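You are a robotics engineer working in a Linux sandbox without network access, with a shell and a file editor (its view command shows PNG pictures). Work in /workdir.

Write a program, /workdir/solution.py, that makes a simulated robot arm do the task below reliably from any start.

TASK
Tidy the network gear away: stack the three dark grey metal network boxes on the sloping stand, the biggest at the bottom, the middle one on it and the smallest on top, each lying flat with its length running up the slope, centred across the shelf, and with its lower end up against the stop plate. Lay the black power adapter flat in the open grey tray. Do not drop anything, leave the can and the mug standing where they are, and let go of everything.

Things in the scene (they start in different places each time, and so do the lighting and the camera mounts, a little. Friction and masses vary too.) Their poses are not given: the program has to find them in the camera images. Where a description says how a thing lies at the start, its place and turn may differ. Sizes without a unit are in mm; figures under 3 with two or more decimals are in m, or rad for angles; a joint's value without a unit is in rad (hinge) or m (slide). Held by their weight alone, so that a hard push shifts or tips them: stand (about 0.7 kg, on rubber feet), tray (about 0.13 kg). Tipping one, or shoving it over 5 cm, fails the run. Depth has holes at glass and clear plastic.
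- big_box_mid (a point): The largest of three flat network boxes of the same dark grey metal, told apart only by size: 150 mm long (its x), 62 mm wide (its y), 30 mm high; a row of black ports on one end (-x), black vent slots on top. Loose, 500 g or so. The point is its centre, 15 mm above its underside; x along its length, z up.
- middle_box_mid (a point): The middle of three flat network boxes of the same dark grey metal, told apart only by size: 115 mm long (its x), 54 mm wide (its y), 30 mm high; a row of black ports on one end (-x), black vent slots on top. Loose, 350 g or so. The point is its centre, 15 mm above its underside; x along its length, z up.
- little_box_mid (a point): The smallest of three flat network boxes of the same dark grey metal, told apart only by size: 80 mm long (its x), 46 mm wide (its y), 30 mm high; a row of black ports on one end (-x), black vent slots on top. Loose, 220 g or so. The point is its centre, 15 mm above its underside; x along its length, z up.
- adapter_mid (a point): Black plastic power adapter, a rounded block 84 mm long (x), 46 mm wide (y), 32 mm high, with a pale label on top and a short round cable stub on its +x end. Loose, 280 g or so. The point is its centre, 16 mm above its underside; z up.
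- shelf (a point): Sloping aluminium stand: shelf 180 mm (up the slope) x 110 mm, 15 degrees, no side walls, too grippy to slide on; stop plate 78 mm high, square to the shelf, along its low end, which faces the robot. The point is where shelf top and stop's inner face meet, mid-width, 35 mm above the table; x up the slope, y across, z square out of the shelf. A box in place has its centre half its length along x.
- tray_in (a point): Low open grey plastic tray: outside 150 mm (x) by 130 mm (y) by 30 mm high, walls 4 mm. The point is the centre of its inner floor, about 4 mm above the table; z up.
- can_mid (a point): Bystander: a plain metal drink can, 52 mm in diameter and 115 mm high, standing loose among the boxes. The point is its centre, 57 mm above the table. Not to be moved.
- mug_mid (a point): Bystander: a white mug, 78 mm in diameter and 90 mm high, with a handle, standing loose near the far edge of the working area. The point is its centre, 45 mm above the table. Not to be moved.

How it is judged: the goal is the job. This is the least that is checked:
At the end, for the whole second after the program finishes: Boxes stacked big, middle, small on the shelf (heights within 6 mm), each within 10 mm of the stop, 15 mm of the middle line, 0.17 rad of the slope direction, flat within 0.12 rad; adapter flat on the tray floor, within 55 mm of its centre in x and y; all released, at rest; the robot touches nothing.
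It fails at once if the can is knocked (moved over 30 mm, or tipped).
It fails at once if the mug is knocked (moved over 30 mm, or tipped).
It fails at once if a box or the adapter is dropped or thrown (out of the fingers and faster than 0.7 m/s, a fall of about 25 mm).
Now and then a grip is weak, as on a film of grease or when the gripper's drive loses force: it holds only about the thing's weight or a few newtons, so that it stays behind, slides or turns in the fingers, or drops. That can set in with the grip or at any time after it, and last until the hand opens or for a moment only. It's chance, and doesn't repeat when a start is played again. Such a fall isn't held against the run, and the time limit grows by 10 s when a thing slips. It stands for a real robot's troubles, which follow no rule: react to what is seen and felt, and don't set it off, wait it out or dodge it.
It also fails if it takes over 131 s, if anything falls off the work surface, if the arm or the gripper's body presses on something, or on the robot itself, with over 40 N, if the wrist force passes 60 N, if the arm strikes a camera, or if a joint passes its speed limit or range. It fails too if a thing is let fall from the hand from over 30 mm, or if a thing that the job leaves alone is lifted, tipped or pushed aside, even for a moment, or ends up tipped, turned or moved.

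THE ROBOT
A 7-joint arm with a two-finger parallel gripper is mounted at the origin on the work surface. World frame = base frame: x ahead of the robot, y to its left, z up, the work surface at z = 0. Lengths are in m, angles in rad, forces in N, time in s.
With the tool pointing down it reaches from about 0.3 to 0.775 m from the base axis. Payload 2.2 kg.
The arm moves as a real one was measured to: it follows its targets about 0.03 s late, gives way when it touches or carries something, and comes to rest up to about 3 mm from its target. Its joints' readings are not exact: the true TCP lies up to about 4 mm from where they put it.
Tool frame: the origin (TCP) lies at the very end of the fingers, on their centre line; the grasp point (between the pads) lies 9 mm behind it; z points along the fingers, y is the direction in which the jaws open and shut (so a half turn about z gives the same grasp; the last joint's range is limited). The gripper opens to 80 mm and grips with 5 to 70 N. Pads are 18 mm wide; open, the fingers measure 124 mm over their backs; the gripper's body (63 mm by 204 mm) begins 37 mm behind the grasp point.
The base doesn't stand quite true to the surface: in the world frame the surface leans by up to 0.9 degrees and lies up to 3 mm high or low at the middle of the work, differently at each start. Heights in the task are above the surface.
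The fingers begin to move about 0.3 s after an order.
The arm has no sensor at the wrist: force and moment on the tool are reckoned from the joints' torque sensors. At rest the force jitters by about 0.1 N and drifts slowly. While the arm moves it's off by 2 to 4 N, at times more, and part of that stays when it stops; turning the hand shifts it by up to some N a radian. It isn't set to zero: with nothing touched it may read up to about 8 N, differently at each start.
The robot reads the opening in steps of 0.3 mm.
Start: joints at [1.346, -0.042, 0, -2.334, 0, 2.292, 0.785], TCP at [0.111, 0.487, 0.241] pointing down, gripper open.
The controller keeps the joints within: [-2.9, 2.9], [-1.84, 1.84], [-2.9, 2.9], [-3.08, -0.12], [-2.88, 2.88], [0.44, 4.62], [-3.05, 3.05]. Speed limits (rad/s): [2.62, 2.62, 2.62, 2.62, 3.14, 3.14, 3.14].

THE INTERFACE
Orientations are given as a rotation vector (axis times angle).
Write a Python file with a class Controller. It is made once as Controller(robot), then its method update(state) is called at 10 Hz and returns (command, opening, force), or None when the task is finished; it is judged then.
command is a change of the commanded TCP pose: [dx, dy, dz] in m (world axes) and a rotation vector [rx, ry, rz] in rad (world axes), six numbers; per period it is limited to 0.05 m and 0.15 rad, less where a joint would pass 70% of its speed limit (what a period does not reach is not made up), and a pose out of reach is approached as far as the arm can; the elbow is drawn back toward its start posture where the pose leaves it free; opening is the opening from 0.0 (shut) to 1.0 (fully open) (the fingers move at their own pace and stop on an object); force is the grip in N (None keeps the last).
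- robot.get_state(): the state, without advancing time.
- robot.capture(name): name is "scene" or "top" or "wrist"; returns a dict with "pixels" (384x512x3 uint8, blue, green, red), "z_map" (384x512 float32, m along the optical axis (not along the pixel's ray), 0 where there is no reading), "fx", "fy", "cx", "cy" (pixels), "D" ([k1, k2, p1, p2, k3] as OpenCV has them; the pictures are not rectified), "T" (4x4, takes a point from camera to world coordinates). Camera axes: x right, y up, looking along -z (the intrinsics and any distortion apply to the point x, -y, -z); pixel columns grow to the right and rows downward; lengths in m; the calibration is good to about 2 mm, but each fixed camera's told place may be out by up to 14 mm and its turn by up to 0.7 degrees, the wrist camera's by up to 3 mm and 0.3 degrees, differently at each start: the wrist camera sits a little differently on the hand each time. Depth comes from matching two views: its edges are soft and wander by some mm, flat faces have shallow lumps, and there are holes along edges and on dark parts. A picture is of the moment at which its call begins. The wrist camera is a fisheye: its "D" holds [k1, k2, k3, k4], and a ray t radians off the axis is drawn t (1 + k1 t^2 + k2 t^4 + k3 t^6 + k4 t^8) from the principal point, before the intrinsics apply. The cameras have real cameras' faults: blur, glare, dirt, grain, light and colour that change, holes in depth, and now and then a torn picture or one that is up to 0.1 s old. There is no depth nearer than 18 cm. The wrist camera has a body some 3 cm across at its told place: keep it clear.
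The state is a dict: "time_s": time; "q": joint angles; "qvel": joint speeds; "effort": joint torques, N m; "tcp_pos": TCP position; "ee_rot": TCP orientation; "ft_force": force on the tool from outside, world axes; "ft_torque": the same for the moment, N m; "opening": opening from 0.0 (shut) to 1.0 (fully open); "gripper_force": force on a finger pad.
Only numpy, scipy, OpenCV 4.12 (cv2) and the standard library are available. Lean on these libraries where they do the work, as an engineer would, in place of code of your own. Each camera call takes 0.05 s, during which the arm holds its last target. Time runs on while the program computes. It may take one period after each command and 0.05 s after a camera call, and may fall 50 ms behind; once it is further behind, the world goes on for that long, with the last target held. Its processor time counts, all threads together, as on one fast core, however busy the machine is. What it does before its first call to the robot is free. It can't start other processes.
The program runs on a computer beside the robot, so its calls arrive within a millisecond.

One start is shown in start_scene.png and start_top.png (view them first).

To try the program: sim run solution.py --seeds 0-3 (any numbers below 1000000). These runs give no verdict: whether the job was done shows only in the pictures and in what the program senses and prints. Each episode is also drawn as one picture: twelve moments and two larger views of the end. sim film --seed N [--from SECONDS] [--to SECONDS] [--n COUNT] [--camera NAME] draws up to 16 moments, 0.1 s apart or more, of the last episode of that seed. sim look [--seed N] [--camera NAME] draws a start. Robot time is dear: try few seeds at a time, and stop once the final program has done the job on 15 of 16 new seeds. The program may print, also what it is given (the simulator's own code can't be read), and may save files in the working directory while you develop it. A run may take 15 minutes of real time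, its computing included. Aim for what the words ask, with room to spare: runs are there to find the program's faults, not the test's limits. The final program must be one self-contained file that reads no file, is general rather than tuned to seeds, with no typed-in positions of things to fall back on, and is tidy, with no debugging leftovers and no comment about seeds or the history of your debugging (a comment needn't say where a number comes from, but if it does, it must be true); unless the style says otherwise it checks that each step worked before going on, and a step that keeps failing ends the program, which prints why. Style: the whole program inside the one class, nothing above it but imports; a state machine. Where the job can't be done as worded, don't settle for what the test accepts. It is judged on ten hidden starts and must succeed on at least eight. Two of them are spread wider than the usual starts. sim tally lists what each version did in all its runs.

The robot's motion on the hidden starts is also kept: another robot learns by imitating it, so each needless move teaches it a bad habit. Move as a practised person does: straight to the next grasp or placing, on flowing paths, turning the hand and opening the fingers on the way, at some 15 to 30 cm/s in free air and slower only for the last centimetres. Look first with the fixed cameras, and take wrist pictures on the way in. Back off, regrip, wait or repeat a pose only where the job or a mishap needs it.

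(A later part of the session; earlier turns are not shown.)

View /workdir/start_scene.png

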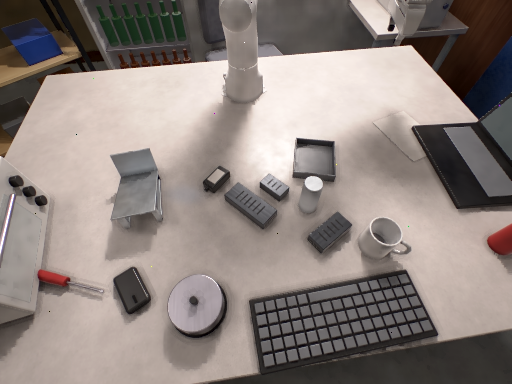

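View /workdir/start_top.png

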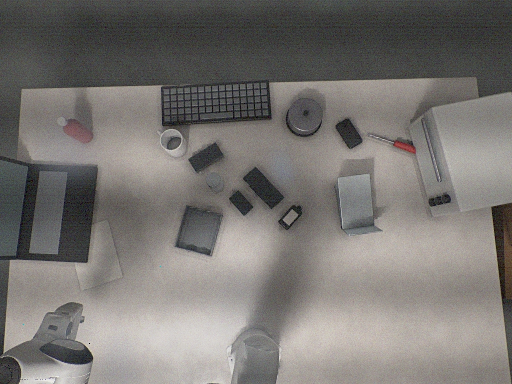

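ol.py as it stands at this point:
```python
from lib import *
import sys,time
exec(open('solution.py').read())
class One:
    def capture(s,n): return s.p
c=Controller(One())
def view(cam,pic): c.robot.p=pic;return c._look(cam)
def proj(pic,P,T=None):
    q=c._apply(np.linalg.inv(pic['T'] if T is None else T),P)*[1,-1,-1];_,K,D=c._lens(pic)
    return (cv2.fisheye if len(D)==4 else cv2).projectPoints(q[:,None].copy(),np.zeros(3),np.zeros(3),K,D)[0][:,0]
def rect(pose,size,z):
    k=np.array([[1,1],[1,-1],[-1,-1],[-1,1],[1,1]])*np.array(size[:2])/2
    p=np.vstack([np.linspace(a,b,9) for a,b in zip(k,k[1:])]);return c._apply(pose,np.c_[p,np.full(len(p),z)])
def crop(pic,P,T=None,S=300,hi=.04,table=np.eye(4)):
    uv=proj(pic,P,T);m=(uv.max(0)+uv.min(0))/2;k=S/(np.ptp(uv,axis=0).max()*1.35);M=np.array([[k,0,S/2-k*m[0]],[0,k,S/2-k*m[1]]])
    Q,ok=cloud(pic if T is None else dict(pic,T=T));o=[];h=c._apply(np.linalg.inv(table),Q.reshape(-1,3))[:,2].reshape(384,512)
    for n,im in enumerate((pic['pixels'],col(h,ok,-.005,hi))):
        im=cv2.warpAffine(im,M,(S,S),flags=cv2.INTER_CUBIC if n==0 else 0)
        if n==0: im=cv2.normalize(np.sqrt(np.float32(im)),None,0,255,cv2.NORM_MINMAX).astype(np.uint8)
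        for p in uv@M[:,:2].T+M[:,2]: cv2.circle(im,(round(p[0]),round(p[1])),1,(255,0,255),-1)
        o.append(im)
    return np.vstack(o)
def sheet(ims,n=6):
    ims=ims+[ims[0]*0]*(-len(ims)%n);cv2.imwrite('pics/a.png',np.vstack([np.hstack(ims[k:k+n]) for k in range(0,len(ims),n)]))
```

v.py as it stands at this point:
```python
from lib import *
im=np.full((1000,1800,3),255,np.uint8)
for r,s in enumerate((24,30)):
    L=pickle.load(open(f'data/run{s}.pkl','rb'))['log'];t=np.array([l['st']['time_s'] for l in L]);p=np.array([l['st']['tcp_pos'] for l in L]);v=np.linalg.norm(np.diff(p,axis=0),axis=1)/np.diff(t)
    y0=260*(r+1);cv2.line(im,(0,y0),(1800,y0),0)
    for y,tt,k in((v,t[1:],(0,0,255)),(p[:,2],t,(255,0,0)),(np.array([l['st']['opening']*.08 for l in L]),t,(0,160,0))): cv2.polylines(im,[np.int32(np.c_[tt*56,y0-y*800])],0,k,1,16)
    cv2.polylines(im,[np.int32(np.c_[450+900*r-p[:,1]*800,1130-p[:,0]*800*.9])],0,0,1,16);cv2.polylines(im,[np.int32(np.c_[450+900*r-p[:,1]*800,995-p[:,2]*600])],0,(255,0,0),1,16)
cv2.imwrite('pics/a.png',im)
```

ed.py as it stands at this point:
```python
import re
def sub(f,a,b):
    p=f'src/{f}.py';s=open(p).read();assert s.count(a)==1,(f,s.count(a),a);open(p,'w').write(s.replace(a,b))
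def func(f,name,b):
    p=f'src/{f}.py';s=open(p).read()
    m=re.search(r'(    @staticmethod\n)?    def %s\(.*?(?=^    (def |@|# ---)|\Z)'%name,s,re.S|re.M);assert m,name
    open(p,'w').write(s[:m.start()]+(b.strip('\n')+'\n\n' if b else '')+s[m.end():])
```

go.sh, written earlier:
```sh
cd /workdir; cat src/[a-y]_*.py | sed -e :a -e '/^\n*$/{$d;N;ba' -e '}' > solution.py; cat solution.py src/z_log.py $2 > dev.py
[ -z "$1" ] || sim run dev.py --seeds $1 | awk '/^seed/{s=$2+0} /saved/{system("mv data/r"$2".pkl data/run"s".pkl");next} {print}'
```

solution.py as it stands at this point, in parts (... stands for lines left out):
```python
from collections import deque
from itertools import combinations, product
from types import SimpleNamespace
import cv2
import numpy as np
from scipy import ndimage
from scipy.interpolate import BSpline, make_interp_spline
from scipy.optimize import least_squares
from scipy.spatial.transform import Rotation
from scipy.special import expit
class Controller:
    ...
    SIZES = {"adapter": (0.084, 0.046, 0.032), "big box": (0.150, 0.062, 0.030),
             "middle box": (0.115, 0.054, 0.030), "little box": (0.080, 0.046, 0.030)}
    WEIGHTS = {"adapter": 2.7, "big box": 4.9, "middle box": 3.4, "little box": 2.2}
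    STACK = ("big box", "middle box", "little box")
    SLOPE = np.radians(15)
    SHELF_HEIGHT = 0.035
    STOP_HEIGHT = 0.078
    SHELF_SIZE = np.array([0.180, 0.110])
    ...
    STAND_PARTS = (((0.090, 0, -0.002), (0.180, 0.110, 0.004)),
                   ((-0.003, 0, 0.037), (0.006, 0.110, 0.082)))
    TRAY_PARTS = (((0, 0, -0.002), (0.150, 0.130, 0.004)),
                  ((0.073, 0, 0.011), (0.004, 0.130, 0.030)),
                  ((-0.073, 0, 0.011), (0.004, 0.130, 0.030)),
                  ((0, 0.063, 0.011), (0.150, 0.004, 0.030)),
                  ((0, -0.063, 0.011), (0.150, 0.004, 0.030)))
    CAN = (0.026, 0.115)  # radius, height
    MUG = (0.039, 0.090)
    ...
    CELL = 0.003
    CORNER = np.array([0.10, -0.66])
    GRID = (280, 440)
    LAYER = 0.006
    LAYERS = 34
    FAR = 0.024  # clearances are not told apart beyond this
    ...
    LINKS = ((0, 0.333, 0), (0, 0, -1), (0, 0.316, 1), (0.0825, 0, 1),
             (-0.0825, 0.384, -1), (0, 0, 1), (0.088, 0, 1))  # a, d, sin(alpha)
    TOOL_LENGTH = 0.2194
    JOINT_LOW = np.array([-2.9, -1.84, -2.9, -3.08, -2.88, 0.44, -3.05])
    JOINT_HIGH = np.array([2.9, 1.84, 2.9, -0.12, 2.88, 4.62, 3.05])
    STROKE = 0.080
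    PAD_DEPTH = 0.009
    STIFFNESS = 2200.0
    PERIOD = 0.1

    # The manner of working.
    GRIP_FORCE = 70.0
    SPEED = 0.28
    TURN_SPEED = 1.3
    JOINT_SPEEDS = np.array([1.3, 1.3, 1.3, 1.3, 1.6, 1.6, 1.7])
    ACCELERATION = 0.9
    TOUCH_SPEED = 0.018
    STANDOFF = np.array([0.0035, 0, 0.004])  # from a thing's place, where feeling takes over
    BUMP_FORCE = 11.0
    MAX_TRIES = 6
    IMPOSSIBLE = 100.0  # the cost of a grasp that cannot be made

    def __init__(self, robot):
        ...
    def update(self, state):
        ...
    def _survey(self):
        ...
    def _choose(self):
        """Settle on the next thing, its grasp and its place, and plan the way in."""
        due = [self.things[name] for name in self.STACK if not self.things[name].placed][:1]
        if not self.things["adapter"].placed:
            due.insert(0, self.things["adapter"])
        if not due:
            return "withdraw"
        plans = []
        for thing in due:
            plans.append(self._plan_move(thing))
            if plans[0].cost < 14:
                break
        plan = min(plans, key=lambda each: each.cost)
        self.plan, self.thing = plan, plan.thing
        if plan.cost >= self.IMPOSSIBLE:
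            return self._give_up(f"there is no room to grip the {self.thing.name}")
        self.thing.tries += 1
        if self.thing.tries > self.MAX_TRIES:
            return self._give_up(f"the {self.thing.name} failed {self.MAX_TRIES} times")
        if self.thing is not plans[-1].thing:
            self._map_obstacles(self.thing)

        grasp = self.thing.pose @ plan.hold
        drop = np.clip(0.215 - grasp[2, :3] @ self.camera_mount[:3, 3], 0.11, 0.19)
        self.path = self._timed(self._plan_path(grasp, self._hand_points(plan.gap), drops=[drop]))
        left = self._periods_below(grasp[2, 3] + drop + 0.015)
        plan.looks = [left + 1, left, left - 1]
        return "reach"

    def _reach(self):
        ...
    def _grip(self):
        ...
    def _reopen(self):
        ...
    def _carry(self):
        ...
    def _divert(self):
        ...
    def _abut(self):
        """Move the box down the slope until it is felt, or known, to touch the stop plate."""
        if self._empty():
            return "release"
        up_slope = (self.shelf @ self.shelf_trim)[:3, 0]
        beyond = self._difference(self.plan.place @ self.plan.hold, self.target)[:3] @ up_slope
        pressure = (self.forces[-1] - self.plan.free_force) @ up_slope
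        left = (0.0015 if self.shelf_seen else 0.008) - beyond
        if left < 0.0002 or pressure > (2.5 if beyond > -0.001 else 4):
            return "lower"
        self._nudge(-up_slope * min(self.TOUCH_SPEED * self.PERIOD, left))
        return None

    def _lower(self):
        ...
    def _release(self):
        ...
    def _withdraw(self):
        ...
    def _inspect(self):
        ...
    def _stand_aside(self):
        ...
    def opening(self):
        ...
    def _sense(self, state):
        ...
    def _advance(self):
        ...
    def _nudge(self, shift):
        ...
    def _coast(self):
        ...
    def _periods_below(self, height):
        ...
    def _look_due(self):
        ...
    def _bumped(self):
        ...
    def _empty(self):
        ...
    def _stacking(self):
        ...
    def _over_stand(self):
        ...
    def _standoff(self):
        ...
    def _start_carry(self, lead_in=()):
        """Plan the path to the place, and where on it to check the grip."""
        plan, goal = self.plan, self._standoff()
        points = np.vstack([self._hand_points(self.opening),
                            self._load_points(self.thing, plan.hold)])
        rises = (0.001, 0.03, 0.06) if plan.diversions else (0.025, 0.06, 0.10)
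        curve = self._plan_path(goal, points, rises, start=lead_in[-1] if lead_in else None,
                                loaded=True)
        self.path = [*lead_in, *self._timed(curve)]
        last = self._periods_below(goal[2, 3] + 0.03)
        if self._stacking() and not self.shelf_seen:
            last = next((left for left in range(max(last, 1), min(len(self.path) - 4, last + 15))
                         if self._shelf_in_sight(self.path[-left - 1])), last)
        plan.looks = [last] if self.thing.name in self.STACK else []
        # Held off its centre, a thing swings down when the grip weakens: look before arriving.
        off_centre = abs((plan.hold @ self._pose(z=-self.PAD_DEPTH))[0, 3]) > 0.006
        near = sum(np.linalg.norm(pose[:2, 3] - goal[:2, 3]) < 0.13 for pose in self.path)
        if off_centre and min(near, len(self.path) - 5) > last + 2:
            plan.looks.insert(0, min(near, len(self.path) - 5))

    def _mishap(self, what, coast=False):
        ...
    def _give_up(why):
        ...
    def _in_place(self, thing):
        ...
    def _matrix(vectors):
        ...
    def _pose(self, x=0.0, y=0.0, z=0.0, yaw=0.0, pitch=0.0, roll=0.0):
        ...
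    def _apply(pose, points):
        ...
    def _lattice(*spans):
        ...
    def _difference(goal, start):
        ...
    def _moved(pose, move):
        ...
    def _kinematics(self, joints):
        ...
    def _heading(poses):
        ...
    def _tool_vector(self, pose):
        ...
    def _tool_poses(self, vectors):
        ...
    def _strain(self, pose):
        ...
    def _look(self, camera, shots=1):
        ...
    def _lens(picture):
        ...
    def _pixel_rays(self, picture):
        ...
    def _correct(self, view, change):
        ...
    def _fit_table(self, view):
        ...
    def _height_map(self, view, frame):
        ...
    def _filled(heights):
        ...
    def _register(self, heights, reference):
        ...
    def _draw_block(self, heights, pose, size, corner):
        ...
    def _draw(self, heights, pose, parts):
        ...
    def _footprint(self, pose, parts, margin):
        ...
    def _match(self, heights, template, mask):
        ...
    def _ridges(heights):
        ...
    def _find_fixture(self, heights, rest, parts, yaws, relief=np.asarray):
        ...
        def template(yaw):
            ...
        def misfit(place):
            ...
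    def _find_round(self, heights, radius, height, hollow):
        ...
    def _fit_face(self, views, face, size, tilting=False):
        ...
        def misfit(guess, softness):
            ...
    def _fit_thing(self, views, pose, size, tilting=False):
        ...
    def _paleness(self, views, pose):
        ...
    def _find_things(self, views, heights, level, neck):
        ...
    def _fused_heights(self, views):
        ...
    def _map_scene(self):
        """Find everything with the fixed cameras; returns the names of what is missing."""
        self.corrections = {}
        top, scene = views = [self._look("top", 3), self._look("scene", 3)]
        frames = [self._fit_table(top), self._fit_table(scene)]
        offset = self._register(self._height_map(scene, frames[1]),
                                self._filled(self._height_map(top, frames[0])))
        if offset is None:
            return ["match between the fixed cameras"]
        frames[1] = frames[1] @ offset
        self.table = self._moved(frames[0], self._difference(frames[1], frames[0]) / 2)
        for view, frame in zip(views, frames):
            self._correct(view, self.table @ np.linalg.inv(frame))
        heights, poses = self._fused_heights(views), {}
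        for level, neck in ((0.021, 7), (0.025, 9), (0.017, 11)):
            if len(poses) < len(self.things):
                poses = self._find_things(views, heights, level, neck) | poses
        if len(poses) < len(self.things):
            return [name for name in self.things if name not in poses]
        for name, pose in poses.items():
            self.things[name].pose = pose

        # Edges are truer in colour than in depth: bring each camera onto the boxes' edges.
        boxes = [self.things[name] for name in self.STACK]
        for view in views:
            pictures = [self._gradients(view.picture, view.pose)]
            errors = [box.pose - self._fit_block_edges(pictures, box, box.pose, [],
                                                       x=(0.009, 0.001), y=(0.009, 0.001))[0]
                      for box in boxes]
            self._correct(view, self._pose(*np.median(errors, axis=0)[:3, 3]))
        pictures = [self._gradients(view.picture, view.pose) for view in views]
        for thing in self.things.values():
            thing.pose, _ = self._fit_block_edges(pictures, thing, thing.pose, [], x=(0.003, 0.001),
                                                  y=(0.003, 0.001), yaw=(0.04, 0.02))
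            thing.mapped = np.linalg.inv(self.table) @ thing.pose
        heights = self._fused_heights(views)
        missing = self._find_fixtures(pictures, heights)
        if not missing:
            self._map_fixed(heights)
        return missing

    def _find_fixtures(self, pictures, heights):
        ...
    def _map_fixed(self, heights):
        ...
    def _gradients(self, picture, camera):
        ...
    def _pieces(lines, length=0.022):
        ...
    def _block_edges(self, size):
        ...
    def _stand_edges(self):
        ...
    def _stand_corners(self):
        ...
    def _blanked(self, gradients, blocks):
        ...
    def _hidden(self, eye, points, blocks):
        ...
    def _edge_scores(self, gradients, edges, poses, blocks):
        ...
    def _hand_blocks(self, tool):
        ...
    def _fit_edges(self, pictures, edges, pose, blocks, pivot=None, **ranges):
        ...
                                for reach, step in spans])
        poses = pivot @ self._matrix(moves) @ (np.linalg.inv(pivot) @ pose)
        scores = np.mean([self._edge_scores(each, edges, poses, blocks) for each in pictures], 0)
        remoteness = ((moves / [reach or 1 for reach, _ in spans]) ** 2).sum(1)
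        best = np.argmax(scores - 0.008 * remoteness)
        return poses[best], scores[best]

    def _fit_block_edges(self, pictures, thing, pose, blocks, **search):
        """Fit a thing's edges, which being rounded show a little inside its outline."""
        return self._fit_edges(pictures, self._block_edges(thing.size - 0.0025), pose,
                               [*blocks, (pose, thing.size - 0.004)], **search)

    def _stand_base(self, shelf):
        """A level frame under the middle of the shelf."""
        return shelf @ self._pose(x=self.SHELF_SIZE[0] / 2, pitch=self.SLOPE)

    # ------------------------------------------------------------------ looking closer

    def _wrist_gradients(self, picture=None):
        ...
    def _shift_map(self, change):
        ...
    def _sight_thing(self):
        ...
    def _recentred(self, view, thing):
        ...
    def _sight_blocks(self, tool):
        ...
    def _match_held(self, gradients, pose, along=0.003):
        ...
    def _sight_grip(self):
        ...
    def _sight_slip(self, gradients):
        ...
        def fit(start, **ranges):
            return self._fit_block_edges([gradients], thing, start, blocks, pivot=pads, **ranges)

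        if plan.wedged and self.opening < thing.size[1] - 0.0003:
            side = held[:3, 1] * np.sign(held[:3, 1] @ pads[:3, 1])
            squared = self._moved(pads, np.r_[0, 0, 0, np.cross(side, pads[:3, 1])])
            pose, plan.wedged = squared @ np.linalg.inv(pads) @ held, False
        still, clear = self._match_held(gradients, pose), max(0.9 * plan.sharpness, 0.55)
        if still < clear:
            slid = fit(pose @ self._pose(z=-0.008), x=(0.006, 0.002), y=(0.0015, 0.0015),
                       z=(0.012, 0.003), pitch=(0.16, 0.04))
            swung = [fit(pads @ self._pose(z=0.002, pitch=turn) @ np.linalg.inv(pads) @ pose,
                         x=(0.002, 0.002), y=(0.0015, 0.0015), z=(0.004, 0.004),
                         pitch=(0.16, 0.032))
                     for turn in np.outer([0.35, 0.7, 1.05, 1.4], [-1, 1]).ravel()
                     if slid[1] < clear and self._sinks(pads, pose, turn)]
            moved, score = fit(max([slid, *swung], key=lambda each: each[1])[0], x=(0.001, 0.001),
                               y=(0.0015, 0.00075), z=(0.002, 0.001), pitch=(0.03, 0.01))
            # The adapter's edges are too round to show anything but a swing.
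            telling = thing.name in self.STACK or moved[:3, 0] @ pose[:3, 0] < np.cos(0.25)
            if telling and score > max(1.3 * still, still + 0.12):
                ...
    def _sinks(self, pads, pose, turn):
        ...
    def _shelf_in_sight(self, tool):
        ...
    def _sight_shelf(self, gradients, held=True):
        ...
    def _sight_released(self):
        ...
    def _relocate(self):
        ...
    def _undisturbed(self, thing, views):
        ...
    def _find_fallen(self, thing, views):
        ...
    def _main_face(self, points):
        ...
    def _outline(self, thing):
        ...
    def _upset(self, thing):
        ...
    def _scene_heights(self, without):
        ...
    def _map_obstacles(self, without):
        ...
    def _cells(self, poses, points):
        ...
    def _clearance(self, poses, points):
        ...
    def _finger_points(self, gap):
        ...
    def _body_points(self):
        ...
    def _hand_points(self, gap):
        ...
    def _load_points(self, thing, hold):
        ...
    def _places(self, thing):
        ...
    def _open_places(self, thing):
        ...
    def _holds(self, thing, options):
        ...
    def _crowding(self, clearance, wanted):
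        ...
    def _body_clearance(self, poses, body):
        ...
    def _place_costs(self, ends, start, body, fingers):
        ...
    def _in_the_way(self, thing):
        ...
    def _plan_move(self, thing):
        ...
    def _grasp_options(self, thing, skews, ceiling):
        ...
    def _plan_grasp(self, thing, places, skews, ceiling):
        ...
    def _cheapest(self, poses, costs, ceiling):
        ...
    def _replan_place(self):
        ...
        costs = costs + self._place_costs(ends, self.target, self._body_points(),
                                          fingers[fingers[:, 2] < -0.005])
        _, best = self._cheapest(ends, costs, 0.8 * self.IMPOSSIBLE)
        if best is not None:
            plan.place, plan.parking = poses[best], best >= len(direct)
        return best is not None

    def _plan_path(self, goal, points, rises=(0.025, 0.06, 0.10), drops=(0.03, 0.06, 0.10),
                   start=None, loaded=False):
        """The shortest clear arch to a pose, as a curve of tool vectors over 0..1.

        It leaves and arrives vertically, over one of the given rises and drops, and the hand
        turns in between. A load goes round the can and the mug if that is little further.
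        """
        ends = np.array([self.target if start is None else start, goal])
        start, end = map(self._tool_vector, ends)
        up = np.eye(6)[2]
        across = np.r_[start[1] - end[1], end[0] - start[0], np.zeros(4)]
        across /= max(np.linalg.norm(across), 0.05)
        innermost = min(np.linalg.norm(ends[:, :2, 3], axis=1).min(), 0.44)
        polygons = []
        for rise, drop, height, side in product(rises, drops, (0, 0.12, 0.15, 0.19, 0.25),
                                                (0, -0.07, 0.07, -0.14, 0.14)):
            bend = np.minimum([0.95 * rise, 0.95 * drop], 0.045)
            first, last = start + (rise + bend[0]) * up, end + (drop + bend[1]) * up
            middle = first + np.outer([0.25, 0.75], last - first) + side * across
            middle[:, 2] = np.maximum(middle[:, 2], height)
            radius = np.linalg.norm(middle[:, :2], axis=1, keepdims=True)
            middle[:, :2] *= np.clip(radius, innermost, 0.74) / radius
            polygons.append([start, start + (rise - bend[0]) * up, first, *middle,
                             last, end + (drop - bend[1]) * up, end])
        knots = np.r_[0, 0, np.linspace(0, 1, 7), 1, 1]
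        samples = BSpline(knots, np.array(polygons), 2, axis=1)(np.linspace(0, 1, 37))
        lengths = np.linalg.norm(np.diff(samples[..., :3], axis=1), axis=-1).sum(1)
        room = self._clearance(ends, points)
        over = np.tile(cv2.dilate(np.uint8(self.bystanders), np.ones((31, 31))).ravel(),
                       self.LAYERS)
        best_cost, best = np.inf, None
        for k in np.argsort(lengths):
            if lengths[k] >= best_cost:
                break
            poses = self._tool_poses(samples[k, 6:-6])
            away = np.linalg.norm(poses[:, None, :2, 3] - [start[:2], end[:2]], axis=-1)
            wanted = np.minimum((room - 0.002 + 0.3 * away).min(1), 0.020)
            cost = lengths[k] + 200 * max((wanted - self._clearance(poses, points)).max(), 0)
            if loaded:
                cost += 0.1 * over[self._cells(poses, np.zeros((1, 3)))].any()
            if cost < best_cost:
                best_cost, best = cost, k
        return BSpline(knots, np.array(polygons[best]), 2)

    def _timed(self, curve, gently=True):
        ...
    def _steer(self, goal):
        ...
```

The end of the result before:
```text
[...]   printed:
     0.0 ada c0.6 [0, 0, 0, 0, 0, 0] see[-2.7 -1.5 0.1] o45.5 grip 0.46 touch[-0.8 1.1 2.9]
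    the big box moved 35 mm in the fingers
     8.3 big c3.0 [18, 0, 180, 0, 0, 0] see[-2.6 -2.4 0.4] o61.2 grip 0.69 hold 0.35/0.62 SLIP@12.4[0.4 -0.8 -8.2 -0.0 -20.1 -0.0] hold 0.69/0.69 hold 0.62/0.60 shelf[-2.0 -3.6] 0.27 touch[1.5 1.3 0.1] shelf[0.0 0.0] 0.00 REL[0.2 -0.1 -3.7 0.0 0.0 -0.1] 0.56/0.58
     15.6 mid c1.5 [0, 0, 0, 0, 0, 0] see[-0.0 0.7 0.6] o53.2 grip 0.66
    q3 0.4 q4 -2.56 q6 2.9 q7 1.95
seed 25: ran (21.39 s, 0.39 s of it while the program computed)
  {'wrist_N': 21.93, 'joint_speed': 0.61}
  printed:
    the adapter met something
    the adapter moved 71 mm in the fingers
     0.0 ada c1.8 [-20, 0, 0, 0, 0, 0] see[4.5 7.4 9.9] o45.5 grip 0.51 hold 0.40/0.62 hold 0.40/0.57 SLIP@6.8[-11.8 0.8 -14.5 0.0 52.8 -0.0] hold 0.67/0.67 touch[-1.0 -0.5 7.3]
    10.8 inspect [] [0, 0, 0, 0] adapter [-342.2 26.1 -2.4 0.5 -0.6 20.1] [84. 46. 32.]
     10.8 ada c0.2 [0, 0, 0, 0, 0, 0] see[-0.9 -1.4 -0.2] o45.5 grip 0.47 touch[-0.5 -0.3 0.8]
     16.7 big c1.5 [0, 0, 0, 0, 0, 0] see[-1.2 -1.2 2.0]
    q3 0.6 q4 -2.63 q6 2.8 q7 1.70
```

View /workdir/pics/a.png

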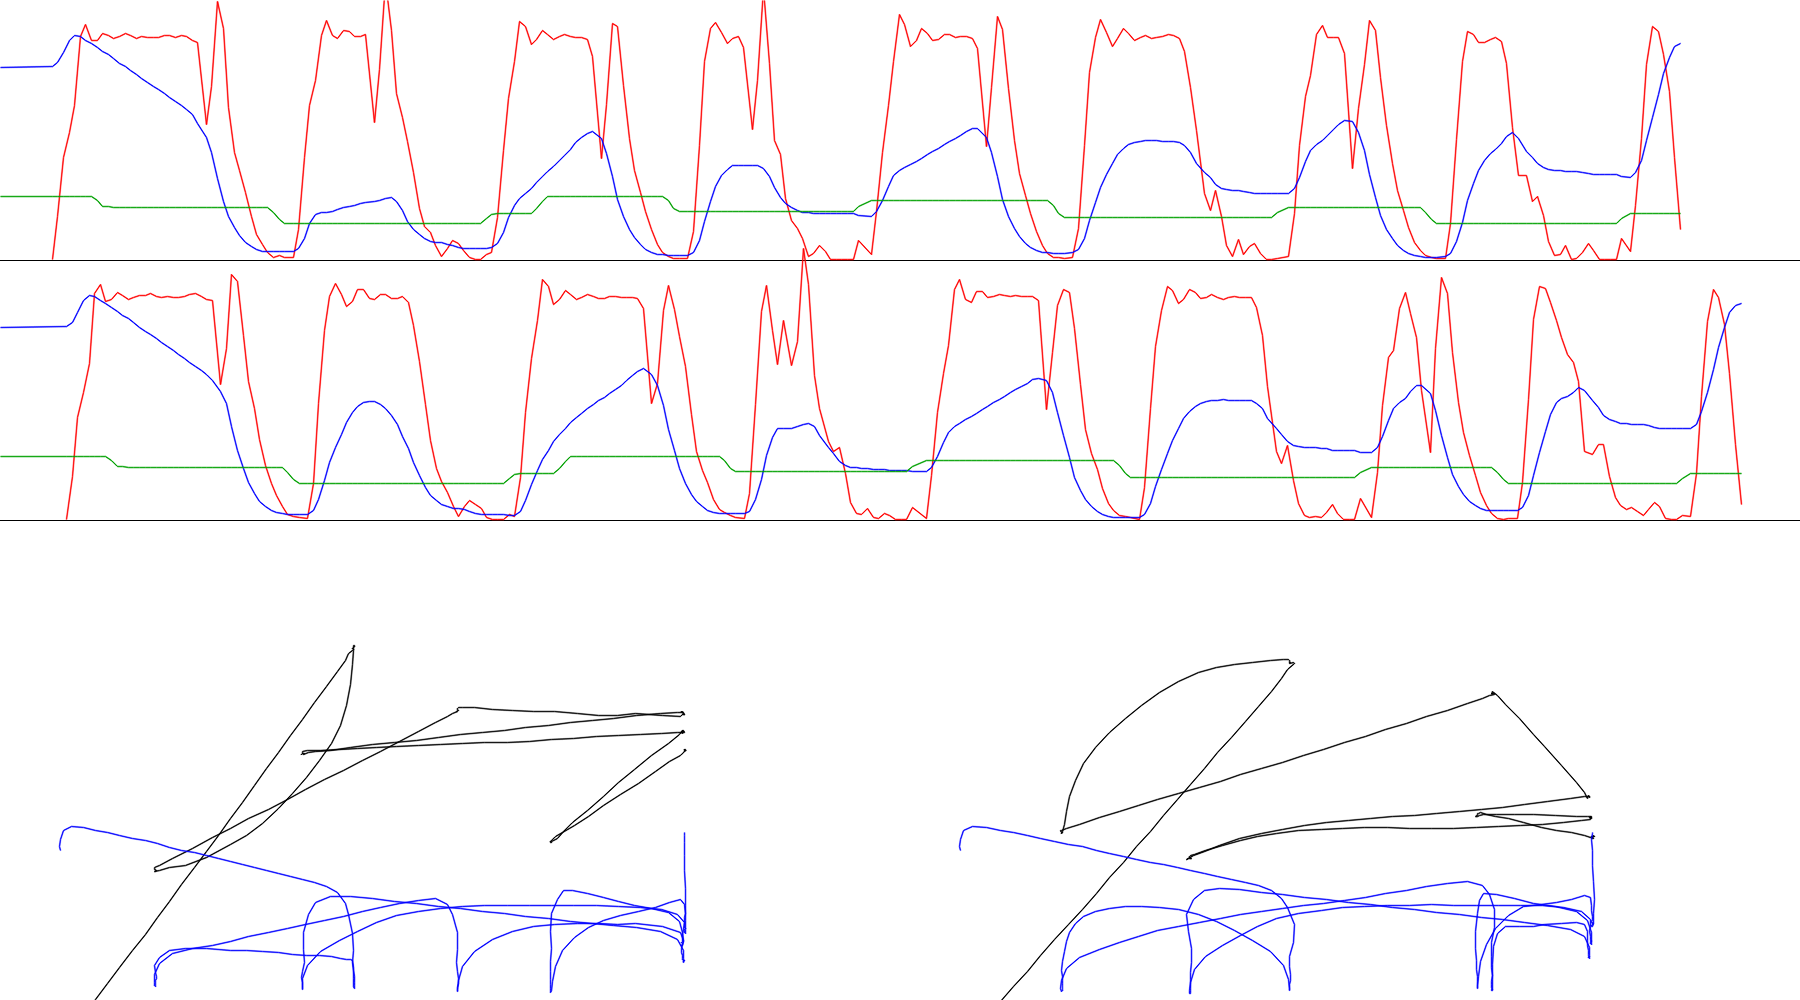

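```bash
cd /workdir; cat > v.py <<'E'
from ol import *
G=[p for s in(20,21,22,24,26,27,29,30,31,0,1) for p in pickle.load(open(f'data/run{s}.pkl','rb'))['pics'] if p['state']=='grip' and p['thing']=='adapter'];g=[c._gradients(p['pic'],p['pic']['T']) for p in G]
for L in(.046,.048,.05,.052,.054,.056):
  o=[]
  for W in(.03,.032,.034,.036):
    k=np.array([[1,1],[1,-1],[-1,-1],[-1,1],[1,1]])*[L/2,W/2];k=np.c_[k,[.016]*5];E=c._pieces(list(zip(k,k[1:])),.012);r=[]
    for p,gg in zip(G,g):
        c.openings.append(p['opening']);r.append(c._fit_edges([gg],E,p['tool']@np.linalg.inv(p['hold']),c._hand_blocks(p['tool']),x=(.001,.0005),y=(.003,.0005))[1])
    o.append(np.mean(r))
  print(L,np.round(o,2))
E
python3 v.py
```

```text
0.046 [0.61 0.62 0.57 0.56]
0.048 [0.63 0.64 0.59 0.58]
0.05 [0.63 0.64 0.59 0.58]
0.052 [0.61 0.62 0.56 0.56]
0.054 [0.6  0.6  0.55 0.55]
0.056 [0.58 0.57 0.53 0.52]
```

```bash
cd /workdir; python3 - <<'E'
from ed import *
sub('a_head','    SLOPE =','    LABEL_SIZE = np.array([0.050, 0.032])\n    SLOPE =')
sub('a_head','SPEED = 0.28','SPEED = 0.26')
func('d_see2','_block_edges','''
    def _thing_edges(self, thing):
        """A thing's edges, which being rounded show a little inside its outline, and its label."""
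        corners = self._lattice(*[(-1, 1, 2)] * 3)
        lines = np.array([(a, b) for a, b in combinations(corners, 2) if a @ b == 1]) / 2
        if thing.name in self.STACK or self._upset(thing):
            return self._pieces(lines * (thing.size - 0.0025))
        label = lines[(lines[..., 2] > 0).all(1)] * np.r_[self.LABEL_SIZE, thing.size[2]]
        return np.vstack([self._pieces(lines * (thing.size - 0.004)), self._pieces(label, 0.012)])
''')
func('d_see3','_fit_block_edges','''
    def _fit_block_edges(self, pictures, thing, pose, blocks, **search):
        """Fit the edges of a thing that neither it nor the other blocks hide."""
        return self._fit_edges(pictures, self._thing_edges(thing), pose,
                               [*blocks, (pose, thing.size - 0.005)], **search)
''')
sub('d_see3','if slid[1] < clear and self._sinks(pads, pose, turn)]','if self._sinks(pads, pose, turn)]')
sub('d_see3','''            moved, score = fit(max([slid, *swung], key=lambda each: each[1])[0], x=(0.001, 0.001),
                               y=(0.0015, 0.00075), z=(0.002, 0.001), pitch=(0.03, 0.01))
            # The adapter's edges are too round to show anything but a swing.
            telling = thing.name in self.STACK or moved[:3, 0] @ pose[:3, 0] < np.cos(0.25)
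            if telling and score''','''            likeliest = sorted([slid, *swung], key=lambda each: -each[1])[:2]
            moved, score = max((fit(rough, x=(0.001, 0.001), y=(0.001, 0.001), z=(0.002, 0.001),
                                    pitch=(0.03, 0.01)) for rough, _ in likeliest),
                               key=lambda each: each[1])
            if score''')
sub('b_states','''        self.path = self._timed(self._plan_path(grasp, self._hand_points(plan.gap), drops=[drop]))
''','''        rises = [0.001] if self.target[2, 3] > 0.2 else self.RISES
        self.path = self._timed(self._plan_path(self.target, grasp, self._hand_points(plan.gap),
                                                rises, [drop]))
''')
sub('b_states','''        rises = (0.001, 0.03, 0.06) if plan.diversions else (0.025, 0.06, 0.10)
        curve = self._plan_path(goal, points, rises, start=lead_in[-1] if lead_in else None,
                                loaded=True)
''','''        rises = (0.001, *self.RISES) if lead_in else self.RISES
        curve = self._plan_path([self.target, *lead_in][-1], goal, points, rises, self.RISES,
                                loaded=True)
''')
sub('e_plan','''    def _plan_path(self, goal, points, rises=(0.025, 0.06, 0.10), drops=(0.03, 0.06, 0.10),
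                   start=None, loaded=False):
        """The shortest clear arch to a pose,''','''    def _plan_path(self, origin, goal, points, rises, drops, loaded=False):
        """The shortest clear arch between two poses,''')
sub('e_plan','[self.target if start is None else start, goal]','[origin, goal]')
sub('a_head','    TOUCH_SPEED','    RISES = (0.028, 0.06, 0.10)  # lengths tried for the vertical ends of a path\n    TOUCH_SPEED')
E
bash go.sh; cat > v.py <<'E'
from ol import *
import io,contextlib
rng=np.random.default_rng(0);R={};cpu=[]
for s in(0,1,2,3,7,19,20,21,22,24,26,27,28,29,30,31,13):
    P=pickle.load(open(f'data/run{s}.pkl','rb'))['pics'];W=[p for p in P if p['cam']=='wrist'];w=[p for p in W if p['state']=='grip'][0];c.camera_mount=np.linalg.inv(w['tool'])@w['pic']['T']
    for p,n in zip(W,W[1:]):
        if p['state'] not in('grip','carry'): continue
        c.thing=c.things[p['thing']];c.openings.append(p['opening']);c.shelf,c.shelf_trim=p['shelf'],p['trim'];g=c._wrist_gradients(p['pic'])
        if p['state']=='grip': sharp=c._match_held(g,g.tool@np.linalg.inv(p['hold']));continue
        pose=g.tool@np.linalg.inv(p['hold']);pads=g.tool@c._pose(z=-.009);a=rng.uniform(.2,.9);a=-a if c._sinks(pads,pose,a) else a
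        for k,b in(('true',pose),('slide',c._pose(z=.009)@pose),('swing',pads@c._pose(pitch=a)@np.linalg.inv(pads)@pose)):
            c.plan=SimpleNamespace(hold=np.linalg.inv(b)@g.tool,wedged=False,sharpness=sharp);t=time.process_time()
            with contextlib.redirect_stdout(io.StringIO()): c._sight_slip(g)
            cpu.append(time.process_time()-t);e=np.linalg.norm(c._apply(g.tool@np.linalg.inv(c.plan.hold)-pose,c._load_points(c.thing,np.eye(4))),axis=1).max()*1e3
            R.setdefault((k,p['thing']=='adapter'),[]).append(e)
            if k=='true' and e>1: print('alarm',s,p['t'],p['thing'],e)
for k,v in R.items(): print(k,len(v),np.percentile(v,[50,80,90,100]).round())
print(max(cpu))
E
OMP_NUM_THREADS=1 OPENBLAS_NUM_THREADS=1 python3 v.py; awk 'length>100{print FNR": "length}' solution.py; wc -l solution.py; sed -n 1,420p solution.py
```

```text
alarm 27 26.3167 little box 52.14311726780764
alarm 28 7.7417 adapter 77.11230862821881
('true', True) 8 [ 0.  0. 23. 77.]
('slide', True) 8 [9. 9. 9. 9.]
('swing', True) 8 [30. 61. 68. 78.]
('true', False) 72 [ 0.  0.  0. 52.]
('slide', False) 72 [ 9.  9.  9. 45.]
('swing', False) 72 [  6.  22.  39. 122.]
0.06045024699999946
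519: 101
1141: 104
1167: 101
1168: 101
1187: 101
1331: 102
1341: 101
1394: 107
1515: 101
1535 solution.py
from collections import deque
from itertools import combinations, product
from types import SimpleNamespace

import cv2
import numpy as np
from scipy import ndimage
from scipy.interpolate import BSpline, make_interp_spline
from scipy.optimize import least_squares
from scipy.spatial.transform import Rotation
from scipy.special import expit


class Controller:
    """Stacks three network boxes on a sloping stand and lays an adapter in a tray.

    States, for each thing in turn:
        survey -> choose -> reach -> grip -> carry -> abut -> lower -> release -> choose
    and at the end choose -> withdraw -> inspect -> done. A weak grip leads to reopen, a thing
    that shifts in the fingers to divert, and any other mishap through withdraw and inspect
    back to choose.

    Poses are 4x4 matrices in the world frame. Height maps are kept in the map frame,
    whose xy plane is the table top.
    """

    # The things, in m and rad.
    SIZES = {"adapter": (0.084, 0.046, 0.032), "big box": (0.150, 0.062, 0.030),
             "middle box": (0.115, 0.054, 0.030), "little box": (0.080, 0.046, 0.030)}
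    WEIGHTS = {"adapter": 2.7, "big box": 4.9, "middle box": 3.4, "little box": 2.2}
    STACK = ("big box", "middle box", "little box")
    LABEL_SIZE = np.array([0.050, 0.032])
    SLOPE = np.radians(15)
    SHELF_HEIGHT = 0.035
    STOP_HEIGHT = 0.078
    SHELF_SIZE = np.array([0.180, 0.110])
    # Blocks as (centre, size) in the shelf's and the tray's frame.
    STAND_PARTS = (((0.090, 0, -0.002), (0.180, 0.110, 0.004)),
                   ((-0.003, 0, 0.037), (0.006, 0.110, 0.082)))
    TRAY_PARTS = (((0, 0, -0.002), (0.150, 0.130, 0.004)),
                  ((0.073, 0, 0.011), (0.004, 0.130, 0.030)),
                  ((-0.073, 0, 0.011), (0.004, 0.130, 0.030)),
                  ((0, 0.063, 0.011), (0.150, 0.004, 0.030)),
                  ((0, -0.063, 0.011), (0.150, 0.004, 0.030)))
    CAN = (0.026, 0.115)  # radius, height
    MUG = (0.039, 0.090)

    # The height map.
    CELL = 0.003
    CORNER = np.array([0.10, -0.66])
    GRID = (280, 440)
    LAYER = 0.006
    LAYERS = 34
    FAR = 0.024  # clearances are not told apart beyond this

    # The robot.
    LINKS = ((0, 0.333, 0), (0, 0, -1), (0, 0.316, 1), (0.0825, 0, 1),
             (-0.0825, 0.384, -1), (0, 0, 1), (0.088, 0, 1))  # a, d, sin(alpha)
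    TOOL_LENGTH = 0.2194
    JOINT_LOW = np.array([-2.9, -1.84, -2.9, -3.08, -2.88, 0.44, -3.05])
    JOINT_HIGH = np.array([2.9, 1.84, 2.9, -0.12, 2.88, 4.62, 3.05])
    STROKE = 0.080
    PAD_DEPTH = 0.009
    STIFFNESS = 2200.0
    PERIOD = 0.1

    # The manner of working.
    GRIP_FORCE = 70.0
    SPEED = 0.26
    TURN_SPEED = 1.3
    JOINT_SPEEDS = np.array([1.3, 1.3, 1.3, 1.3, 1.6, 1.6, 1.7])
    ACCELERATION = 0.9
    RISES = (0.028, 0.06, 0.10)  # lengths tried for the vertical ends of a path
    TOUCH_SPEED = 0.018
    STANDOFF = np.array([0.0035, 0, 0.004])  # from a thing's place, where feeling takes over
    BUMP_FORCE = 11.0
    MAX_TRIES = 6
    IMPOSSIBLE = 100.0  # the cost of a grasp that cannot be made

    def __init__(self, robot):
        self.robot = robot
        self.things = {name: SimpleNamespace(name=name, size=np.array(size), pose=None, tries=0,
                                             weight=self.WEIGHTS[name], placed=False)
                       for name, size in self.SIZES.items()}
        self.state, self.ticks = "survey", 0
        # What has been seen.
        self.rays, self.corrections = {}, {}
        self.table = self.shelf = self.tray = None
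        self.shelf_trim = np.eye(4)  # from the shelf on the map to the shelf the hand meets
        self.shelf_seen = False
        self.fixed = self.bystanders = self.distances = None
        # The robot, as sensed and as commanded.
        self.joints = self.rest_joints = self.tool = self.camera_mount = None
        self.openings, self.forces, self.lags = deque(maxlen=2), deque(maxlen=6), deque(maxlen=4)
        self.pad_force = 0.0
        self.target, self.path, self.step, self.gap = None, [], np.zeros(6), self.STROKE
        self.delay = 0.0  # the part of a period by which slowing has put the path back
        # The move in hand.
        self.thing = self.plan = None

    def update(self, state):
        self._sense(state)
        self.ticks += 1
        while following := getattr(self, "_" + self.state)():
            self.state, self.ticks = following, 0
            if following == "done":
                return None
        self._advance()
        return self.step, self.gap / self.STROKE, self.GRIP_FORCE

    # ------------------------------------------------------------------ states
    # Each returns the next state, which starts in the same period, or None to stay.

    def _survey(self):
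        """Find everything before moving."""
        missing = self._map_scene()
        if not missing:
            self.camera_mount = np.linalg.inv(self.tool) @ self.robot.capture("wrist")["T"]
            return "choose"
        return self._give_up("cannot find the " + ", ".join(missing)) if self.ticks > 3 else None

    def _choose(self):
        """Settle on the next thing, its grasp and its place, and plan the way in."""
        due = [self.things[name] for name in self.STACK if not self.things[name].placed][:1]
        if not self.things["adapter"].placed:
            due.insert(0, self.things["adapter"])
        if not due:
            return "withdraw"
        plans = []
        for thing in due:
            plans.append(self._plan_move(thing))
            if plans[0].cost < 14:
                break
        plan = min(plans, key=lambda each: each.cost)
        self.plan, self.thing = plan, plan.thing
        if plan.cost >= self.IMPOSSIBLE:
            return self._give_up(f"there is no room to grip the {self.thing.name}")
        self.thing.tries += 1
        if self.thing.tries > self.MAX_TRIES:
            return self._give_up(f"the {self.thing.name} failed {self.MAX_TRIES} times")
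        if self.thing is not plans[-1].thing:
            self._map_obstacles(self.thing)

        grasp = self.thing.pose @ plan.hold
        drop = np.clip(0.215 - grasp[2, :3] @ self.camera_mount[:3, 3], 0.11, 0.19)
        rises = [0.001] if self.target[2, 3] > 0.2 else self.RISES
        self.path = self._timed(self._plan_path(self.target, grasp, self._hand_points(plan.gap),
                                                rises, [drop]))
        left = self._periods_below(grasp[2, 3] + drop + 0.015)
        plan.looks = [left + 1, left, left - 1]
        return "reach"

    def _reach(self):
        """Go to the grasp, correcting it from wrist pictures on the way in."""
        thing, plan = self.thing, self.plan
        if self.ticks > 4 and self._bumped():
            return self._mishap(f"met something on the way to the {thing.name}")
        if self.ticks == 5:
            self.gap = plan.gap
        if self._look_due():
            if self._sight_thing():
                plan.looks = []
                self._steer(thing.pose @ plan.hold)
            elif not plan.looks:
                return self._mishap(f"the {thing.name} is not where it was", coast=True)
        # The fingers start late, so they are told to close just before the hand arrives.
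        if len(self.path) <= 3:
            self.gap = 0.0
        return None if self.path else "grip"

    def _grip(self):
        """Check that the jaws have closed firmly on the thing, and plan the way to its place."""
        thing, plan = self.thing, self.plan
        firm = self.pad_force > 0.5 * self.GRIP_FORCE
        closed = np.ptp(self.openings) < 0.001 and self.opening < plan.gap - 0.003
        if not (closed or firm and self.opening < thing.size[1]) and self.ticks < 14:
            return None
        if not (firm and thing.size[1] - 0.004 < self.opening < plan.width + 0.004):
            print(f"no firm grip on the {thing.name}")
            return "reopen"
        self._sight_grip()
        self._start_carry()
        return "carry"

    def _reopen(self):
        """Open a bad grip; close again if the thing is between the jaws, else look for it."""
        thing, plan = self.thing, self.plan
        if self.ticks == 0:
            plan.between = thing.size[1] - 0.002 < self.opening < plan.width + 0.002
            self.gap = plan.gap
        if self.opening < plan.gap - 0.002 and self.ticks < 14:
            return None
        if not plan.between or thing.tries >= self.MAX_TRIES:
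            return "withdraw"
        thing.tries += 1
        self.gap = 0.0
        return "grip"

    def _carry(self):
        """Take the thing to just short of its place, watching for it to slip."""
        thing, plan = self.thing, self.plan
        if self._empty():
            return self._mishap(f"the {thing.name} slipped out", coast=True)
        if self.ticks > 5 and self._bumped():
            if np.linalg.norm(self._difference(plan.place @ plan.hold, self.tool)[:3]) < 0.012:
                return "release"
            print(f"the {thing.name} met something")
            self._sight_slip(self._wrist_gradients())
            self.path, self.step = [], np.zeros(6)
            plan.parking = True
            return "divert"
        if self._look_due():
            gradients = self._wrist_gradients()
            slipped = self._sight_slip(gradients)
            if not plan.looks and self._stacking():
                self._sight_shelf(gradients)
            if slipped > 0.02:
                return "divert"
            self._steer(self._standoff())
        if self.path:
            return None
        plan.free_force = np.median(list(self.forces)[-3:], axis=0)
        return "abut" if self._stacking() else "lower"

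    def _divert(self):
        """Plan afresh for a thing that has shifted in the fingers, to its place or to the table."""
        self.plan.diversions += 1
        if self.plan.diversions > self.MAX_TRIES or not self._replan_place():
            return self._give_up(f"there is no way to put the {self.thing.name} down")
        self._start_carry(self._coast())
        self.forces.clear()
        return "carry"

    def _abut(self):
        """Move the box down the slope until it is felt, or known, to touch the stop plate."""
        if self._empty():
            return "release"
        up_slope = (self.shelf @ self.shelf_trim)[:3, 0]
        beyond = self._difference(self.plan.place @ self.plan.hold, self.target)[:3] @ up_slope
        pressure = (self.forces[-1] - self.plan.free_force) @ up_slope
        left = (0.0015 if self.shelf_seen else 0.008) - beyond
        if left < 0.0002 or pressure > (2.5 if beyond > -0.001 else 4):
            return "lower"
        self._nudge(-up_slope * min(self.TOUCH_SPEED * self.PERIOD, left))
        return None

    def _lower(self):
        """Lower the thing until its weight is borne."""
        if self._empty():
            return "release"
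        up = (self.shelf if self._stacking() else self.table)[:3, 2]
        beyond = self._difference(self.plan.place @ self.plan.hold, self.tool)[:3] @ up
        if (self.forces[-1] - self.plan.free_force) @ up > max(self.thing.weight, 3.5):
            if self._stacking():
                error = np.clip(beyond, -0.004, 0.004) / (1 + self.STACK.index(self.thing.name))
                self.shelf_trim = self.shelf_trim @ self._pose(z=-error)
            return "release"
        if beyond > 0.02:
            return self._give_up(f"nothing bears the {self.thing.name} at its place")
        self._nudge(-up * self.TOUCH_SPEED * self.PERIOD)
        return None

    def _release(self):
        """Let go, and check how the thing lies."""
        thing, plan = self.thing, self.plan
        if self.ticks == 0:
            self.path, self.gap = [], min(plan.width + 0.012, self.STROKE)
            plan.dropped = self._empty()
        if self.opening < self.gap - 0.008:
            return self._give_up("the gripper does not open") if self.ticks > 20 else None
        thing.pose = self.tool @ np.linalg.inv(plan.hold)
        if plan.dropped or plan.parking or self._stacking() and not self._sight_released():
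            return "withdraw"
        thing.placed = self._in_place(thing)
        return "choose" if thing.placed else self._mishap(f"the {thing.name} lies askew")

    def _withdraw(self):
        """Rise clear, to where the wrist camera has depth."""
        if self.ticks == 0:
            lead_in = self._coast()
            start = self._tool_vector(lead_in[-1] if lead_in else self.target)
            height = max(start[2] + 0.02, 0.27 if self._over_stand() else 0.22)
            end = np.r_[start[:2], height, np.clip(start[3:5], -0.2, 0.2), start[5]]
            end[:2] *= min(0.70 / np.linalg.norm(end[:2]), 1)
            middle = np.r_[start[:2], 0.2 * start[2] + 0.8 * end[2], start[3:]]
            polygon = [start, (start + middle) / 2, middle, end]
            self.path = lead_in + self._timed(BSpline([0, 0, 0, 0.5, 1, 1, 1], polygon, 2),
                                              gently=False)
        return None if self.path else "inspect"

    def _inspect(self):
        """Find the things again, after a mishap or at the end, and see which are in place."""
        missing = self._relocate()
        if missing:
            if self.ticks < 3:
                return None
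            if self.plan.stood_aside:
                return self._give_up("cannot find the " + ", ".join(missing))
            return "stand_aside"
        return "done" if all(thing.placed for thing in self.things.values()) else "choose"

    def _stand_aside(self):
        """Swing the arm out of the fixed cameras' sight of the place it was over."""
        if self.ticks == 0:
            self.plan.stood_aside = True
            swings = np.linspace(0, -np.copysign(0.6, self.target[1, 3]), 20)
            arc = [self._tool_vector(self._pose(z=0.1 * abs(swing), yaw=swing) @ self.target)
                   for swing in swings]
            self.path = self._timed(make_interp_spline(np.linspace(0, 1, 20), arc), gently=False)
        return None if self.path else "inspect"

    # ------------------------------------------------------------------ sensing and moving

    @property
    def opening(self):
        return self.openings[-1]

    def _sense(self, state):
        self.joints = np.array(state["q"])
        self.tool = self._moved(np.eye(4), np.r_[state["tcp_pos"], state["ee_rot"]])
        self.openings.append(state["opening"] * self.STROKE)
        self.forces.append(np.array(state["ft_force"]))
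        self.pad_force = state["gripper_force"]
        if self.target is None:
            self.target, self.rest_joints = self.tool, self.joints
        # A lasting offset with no force behind it is a step that the arm has cut short.
        self.lags.append(self._difference(self.tool, self.target) + 0.3 * self.step)
        if len(self.lags) == self.lags.maxlen and np.ptp(self.forces, axis=0).max() < 6:
            lasting = np.median([np.min(self.lags, 0), np.max(self.lags, 0), np.zeros(6)], axis=0)
            usual = [0.002, 0.002, 0.003, 0.02, 0.02, 0.02] + 0.15 * np.linalg.norm(self.step[:3])
            if len(self.path) > 1 and (np.abs(lasting) > usual).any():
                self.target = self._moved(self.target, lasting)
                self.lags.clear()

    def _advance(self):
        """Take the next step of the path, slowing down where a joint would run too fast."""
        self.step = np.zeros(6)
        if not self.path:
            return
        step = self._difference(self.path[0], self.target)
        rates = np.linalg.lstsq(self._kinematics(self.joints)[1], step, rcond=None)[0] / self.PERIOD
        excess = max(np.abs(rates / self.JOINT_SPEEDS).max(), np.linalg.norm(step[:3]) / 0.04,
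                     np.linalg.norm(step[3:]) / 0.148)
        if excess > 1:
            extra, self.delay = divmod(self.delay + 1 - 1 / excess, 1)
            slowed = [self._moved(a, self._difference(b, a) / excess)
                      for a, b in zip([self.target] + self.path, self.path)]
            self.path = (slowed if extra else slowed[:-1]) + self.path[-1:]
        goal = self.path.pop(0)
        self.step, self.target = self._difference(goal, self.target), goal

    def _nudge(self, shift):
        self.path = [self._moved(self.target, np.r_[shift, 0, 0, 0])]

    def _coast(self):
        """Poses that bring the present motion gently to rest."""
        if np.linalg.norm(self.step[:3]) < 0.012:
            return []
        return [self._moved(self.target, share * self.step) for share in (0.65, 0.95)]

    def _periods_below(self, height):
        """For how many periods at its end the path stays under a height."""
        above = [k for k, pose in enumerate(self.path) if pose[2, 3] > height]
        return len(self.path) - 1 - max(above, default=0)

    def _look_due(self):
        """Whether the path has come to one of the points at which a picture was planned."""
        due = bool(self.plan.looks) and len(self.path) <= self.plan.looks[0]
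        if due:
            self.plan.looks.pop(0)
        return due

    def _bumped(self):
        return np.linalg.norm(self.forces[-1] - np.median(self.forces, axis=0)) > self.BUMP_FORCE

    def _empty(self):
        return self.opening < self.thing.size[1] - 0.006

    def _stacking(self):
        return self.thing.name in self.STACK and not self.plan.parking

    def _over_stand(self):
        return np.linalg.norm((self.target - self._stand_base(self.shelf))[:2, 3]) < 0.16

    def _standoff(self):
        """The tool pose just short of the place, allowing for the arm's sag under the load."""
        shift = np.array([0, 0, self.thing.weight / self.STIFFNESS])
        shift += self.shelf[:3, :3] @ self.STANDOFF if self._stacking() else [0, 0, 0.006]
        return self._moved(self.plan.place @ self.plan.hold, np.r_[shift, 0, 0, 0])

    def _start_carry(self, lead_in=()):
        """Plan the path to the place, and where on it to check the grip."""
        plan, goal = self.plan, self._standoff()
        points = np.vstack([self._hand_points(self.opening),
                            self._load_points(self.thing, plan.hold)])
        rises = (0.001, *self.RISES) if lead_in else self.RISES
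        curve = self._plan_path([self.target, *lead_in][-1], goal, points, rises, self.RISES,
                                loaded=True)
        self.path = [*lead_in, *self._timed(curve)]
        last = self._periods_below(goal[2, 3] + 0.03)
        if self._stacking() and not self.shelf_seen:
            last = next((left for left in range(max(last, 1), min(len(self.path) - 4, last + 15))
                         if self._shelf_in_sight(self.path[-left - 1])), last)
        plan.looks = [last] if self.thing.name in self.STACK else []
        # Held off its centre, a thing swings down when the grip weakens: look before arriving.
        off_centre = abs((plan.hold @ self._pose(z=-self.PAD_DEPTH))[0, 3]) > 0.006
        near = sum(np.linalg.norm(pose[:2, 3] - goal[:2, 3]) < 0.13 for pose in self.path)
        if off_centre and min(near, len(self.path) - 5) > last + 2:
            plan.looks.insert(0, min(near, len(self.path) - 5))

    def _mishap(self, what, coast=False):
        print(what)
        self.path, self.gap = [], max(self.gap, self.opening)
        if not coast:
            self.step = np.zeros(6)
        return "withdraw"

    @staticmethod
    def _give_up(why):
        print("stopping:", why)
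```

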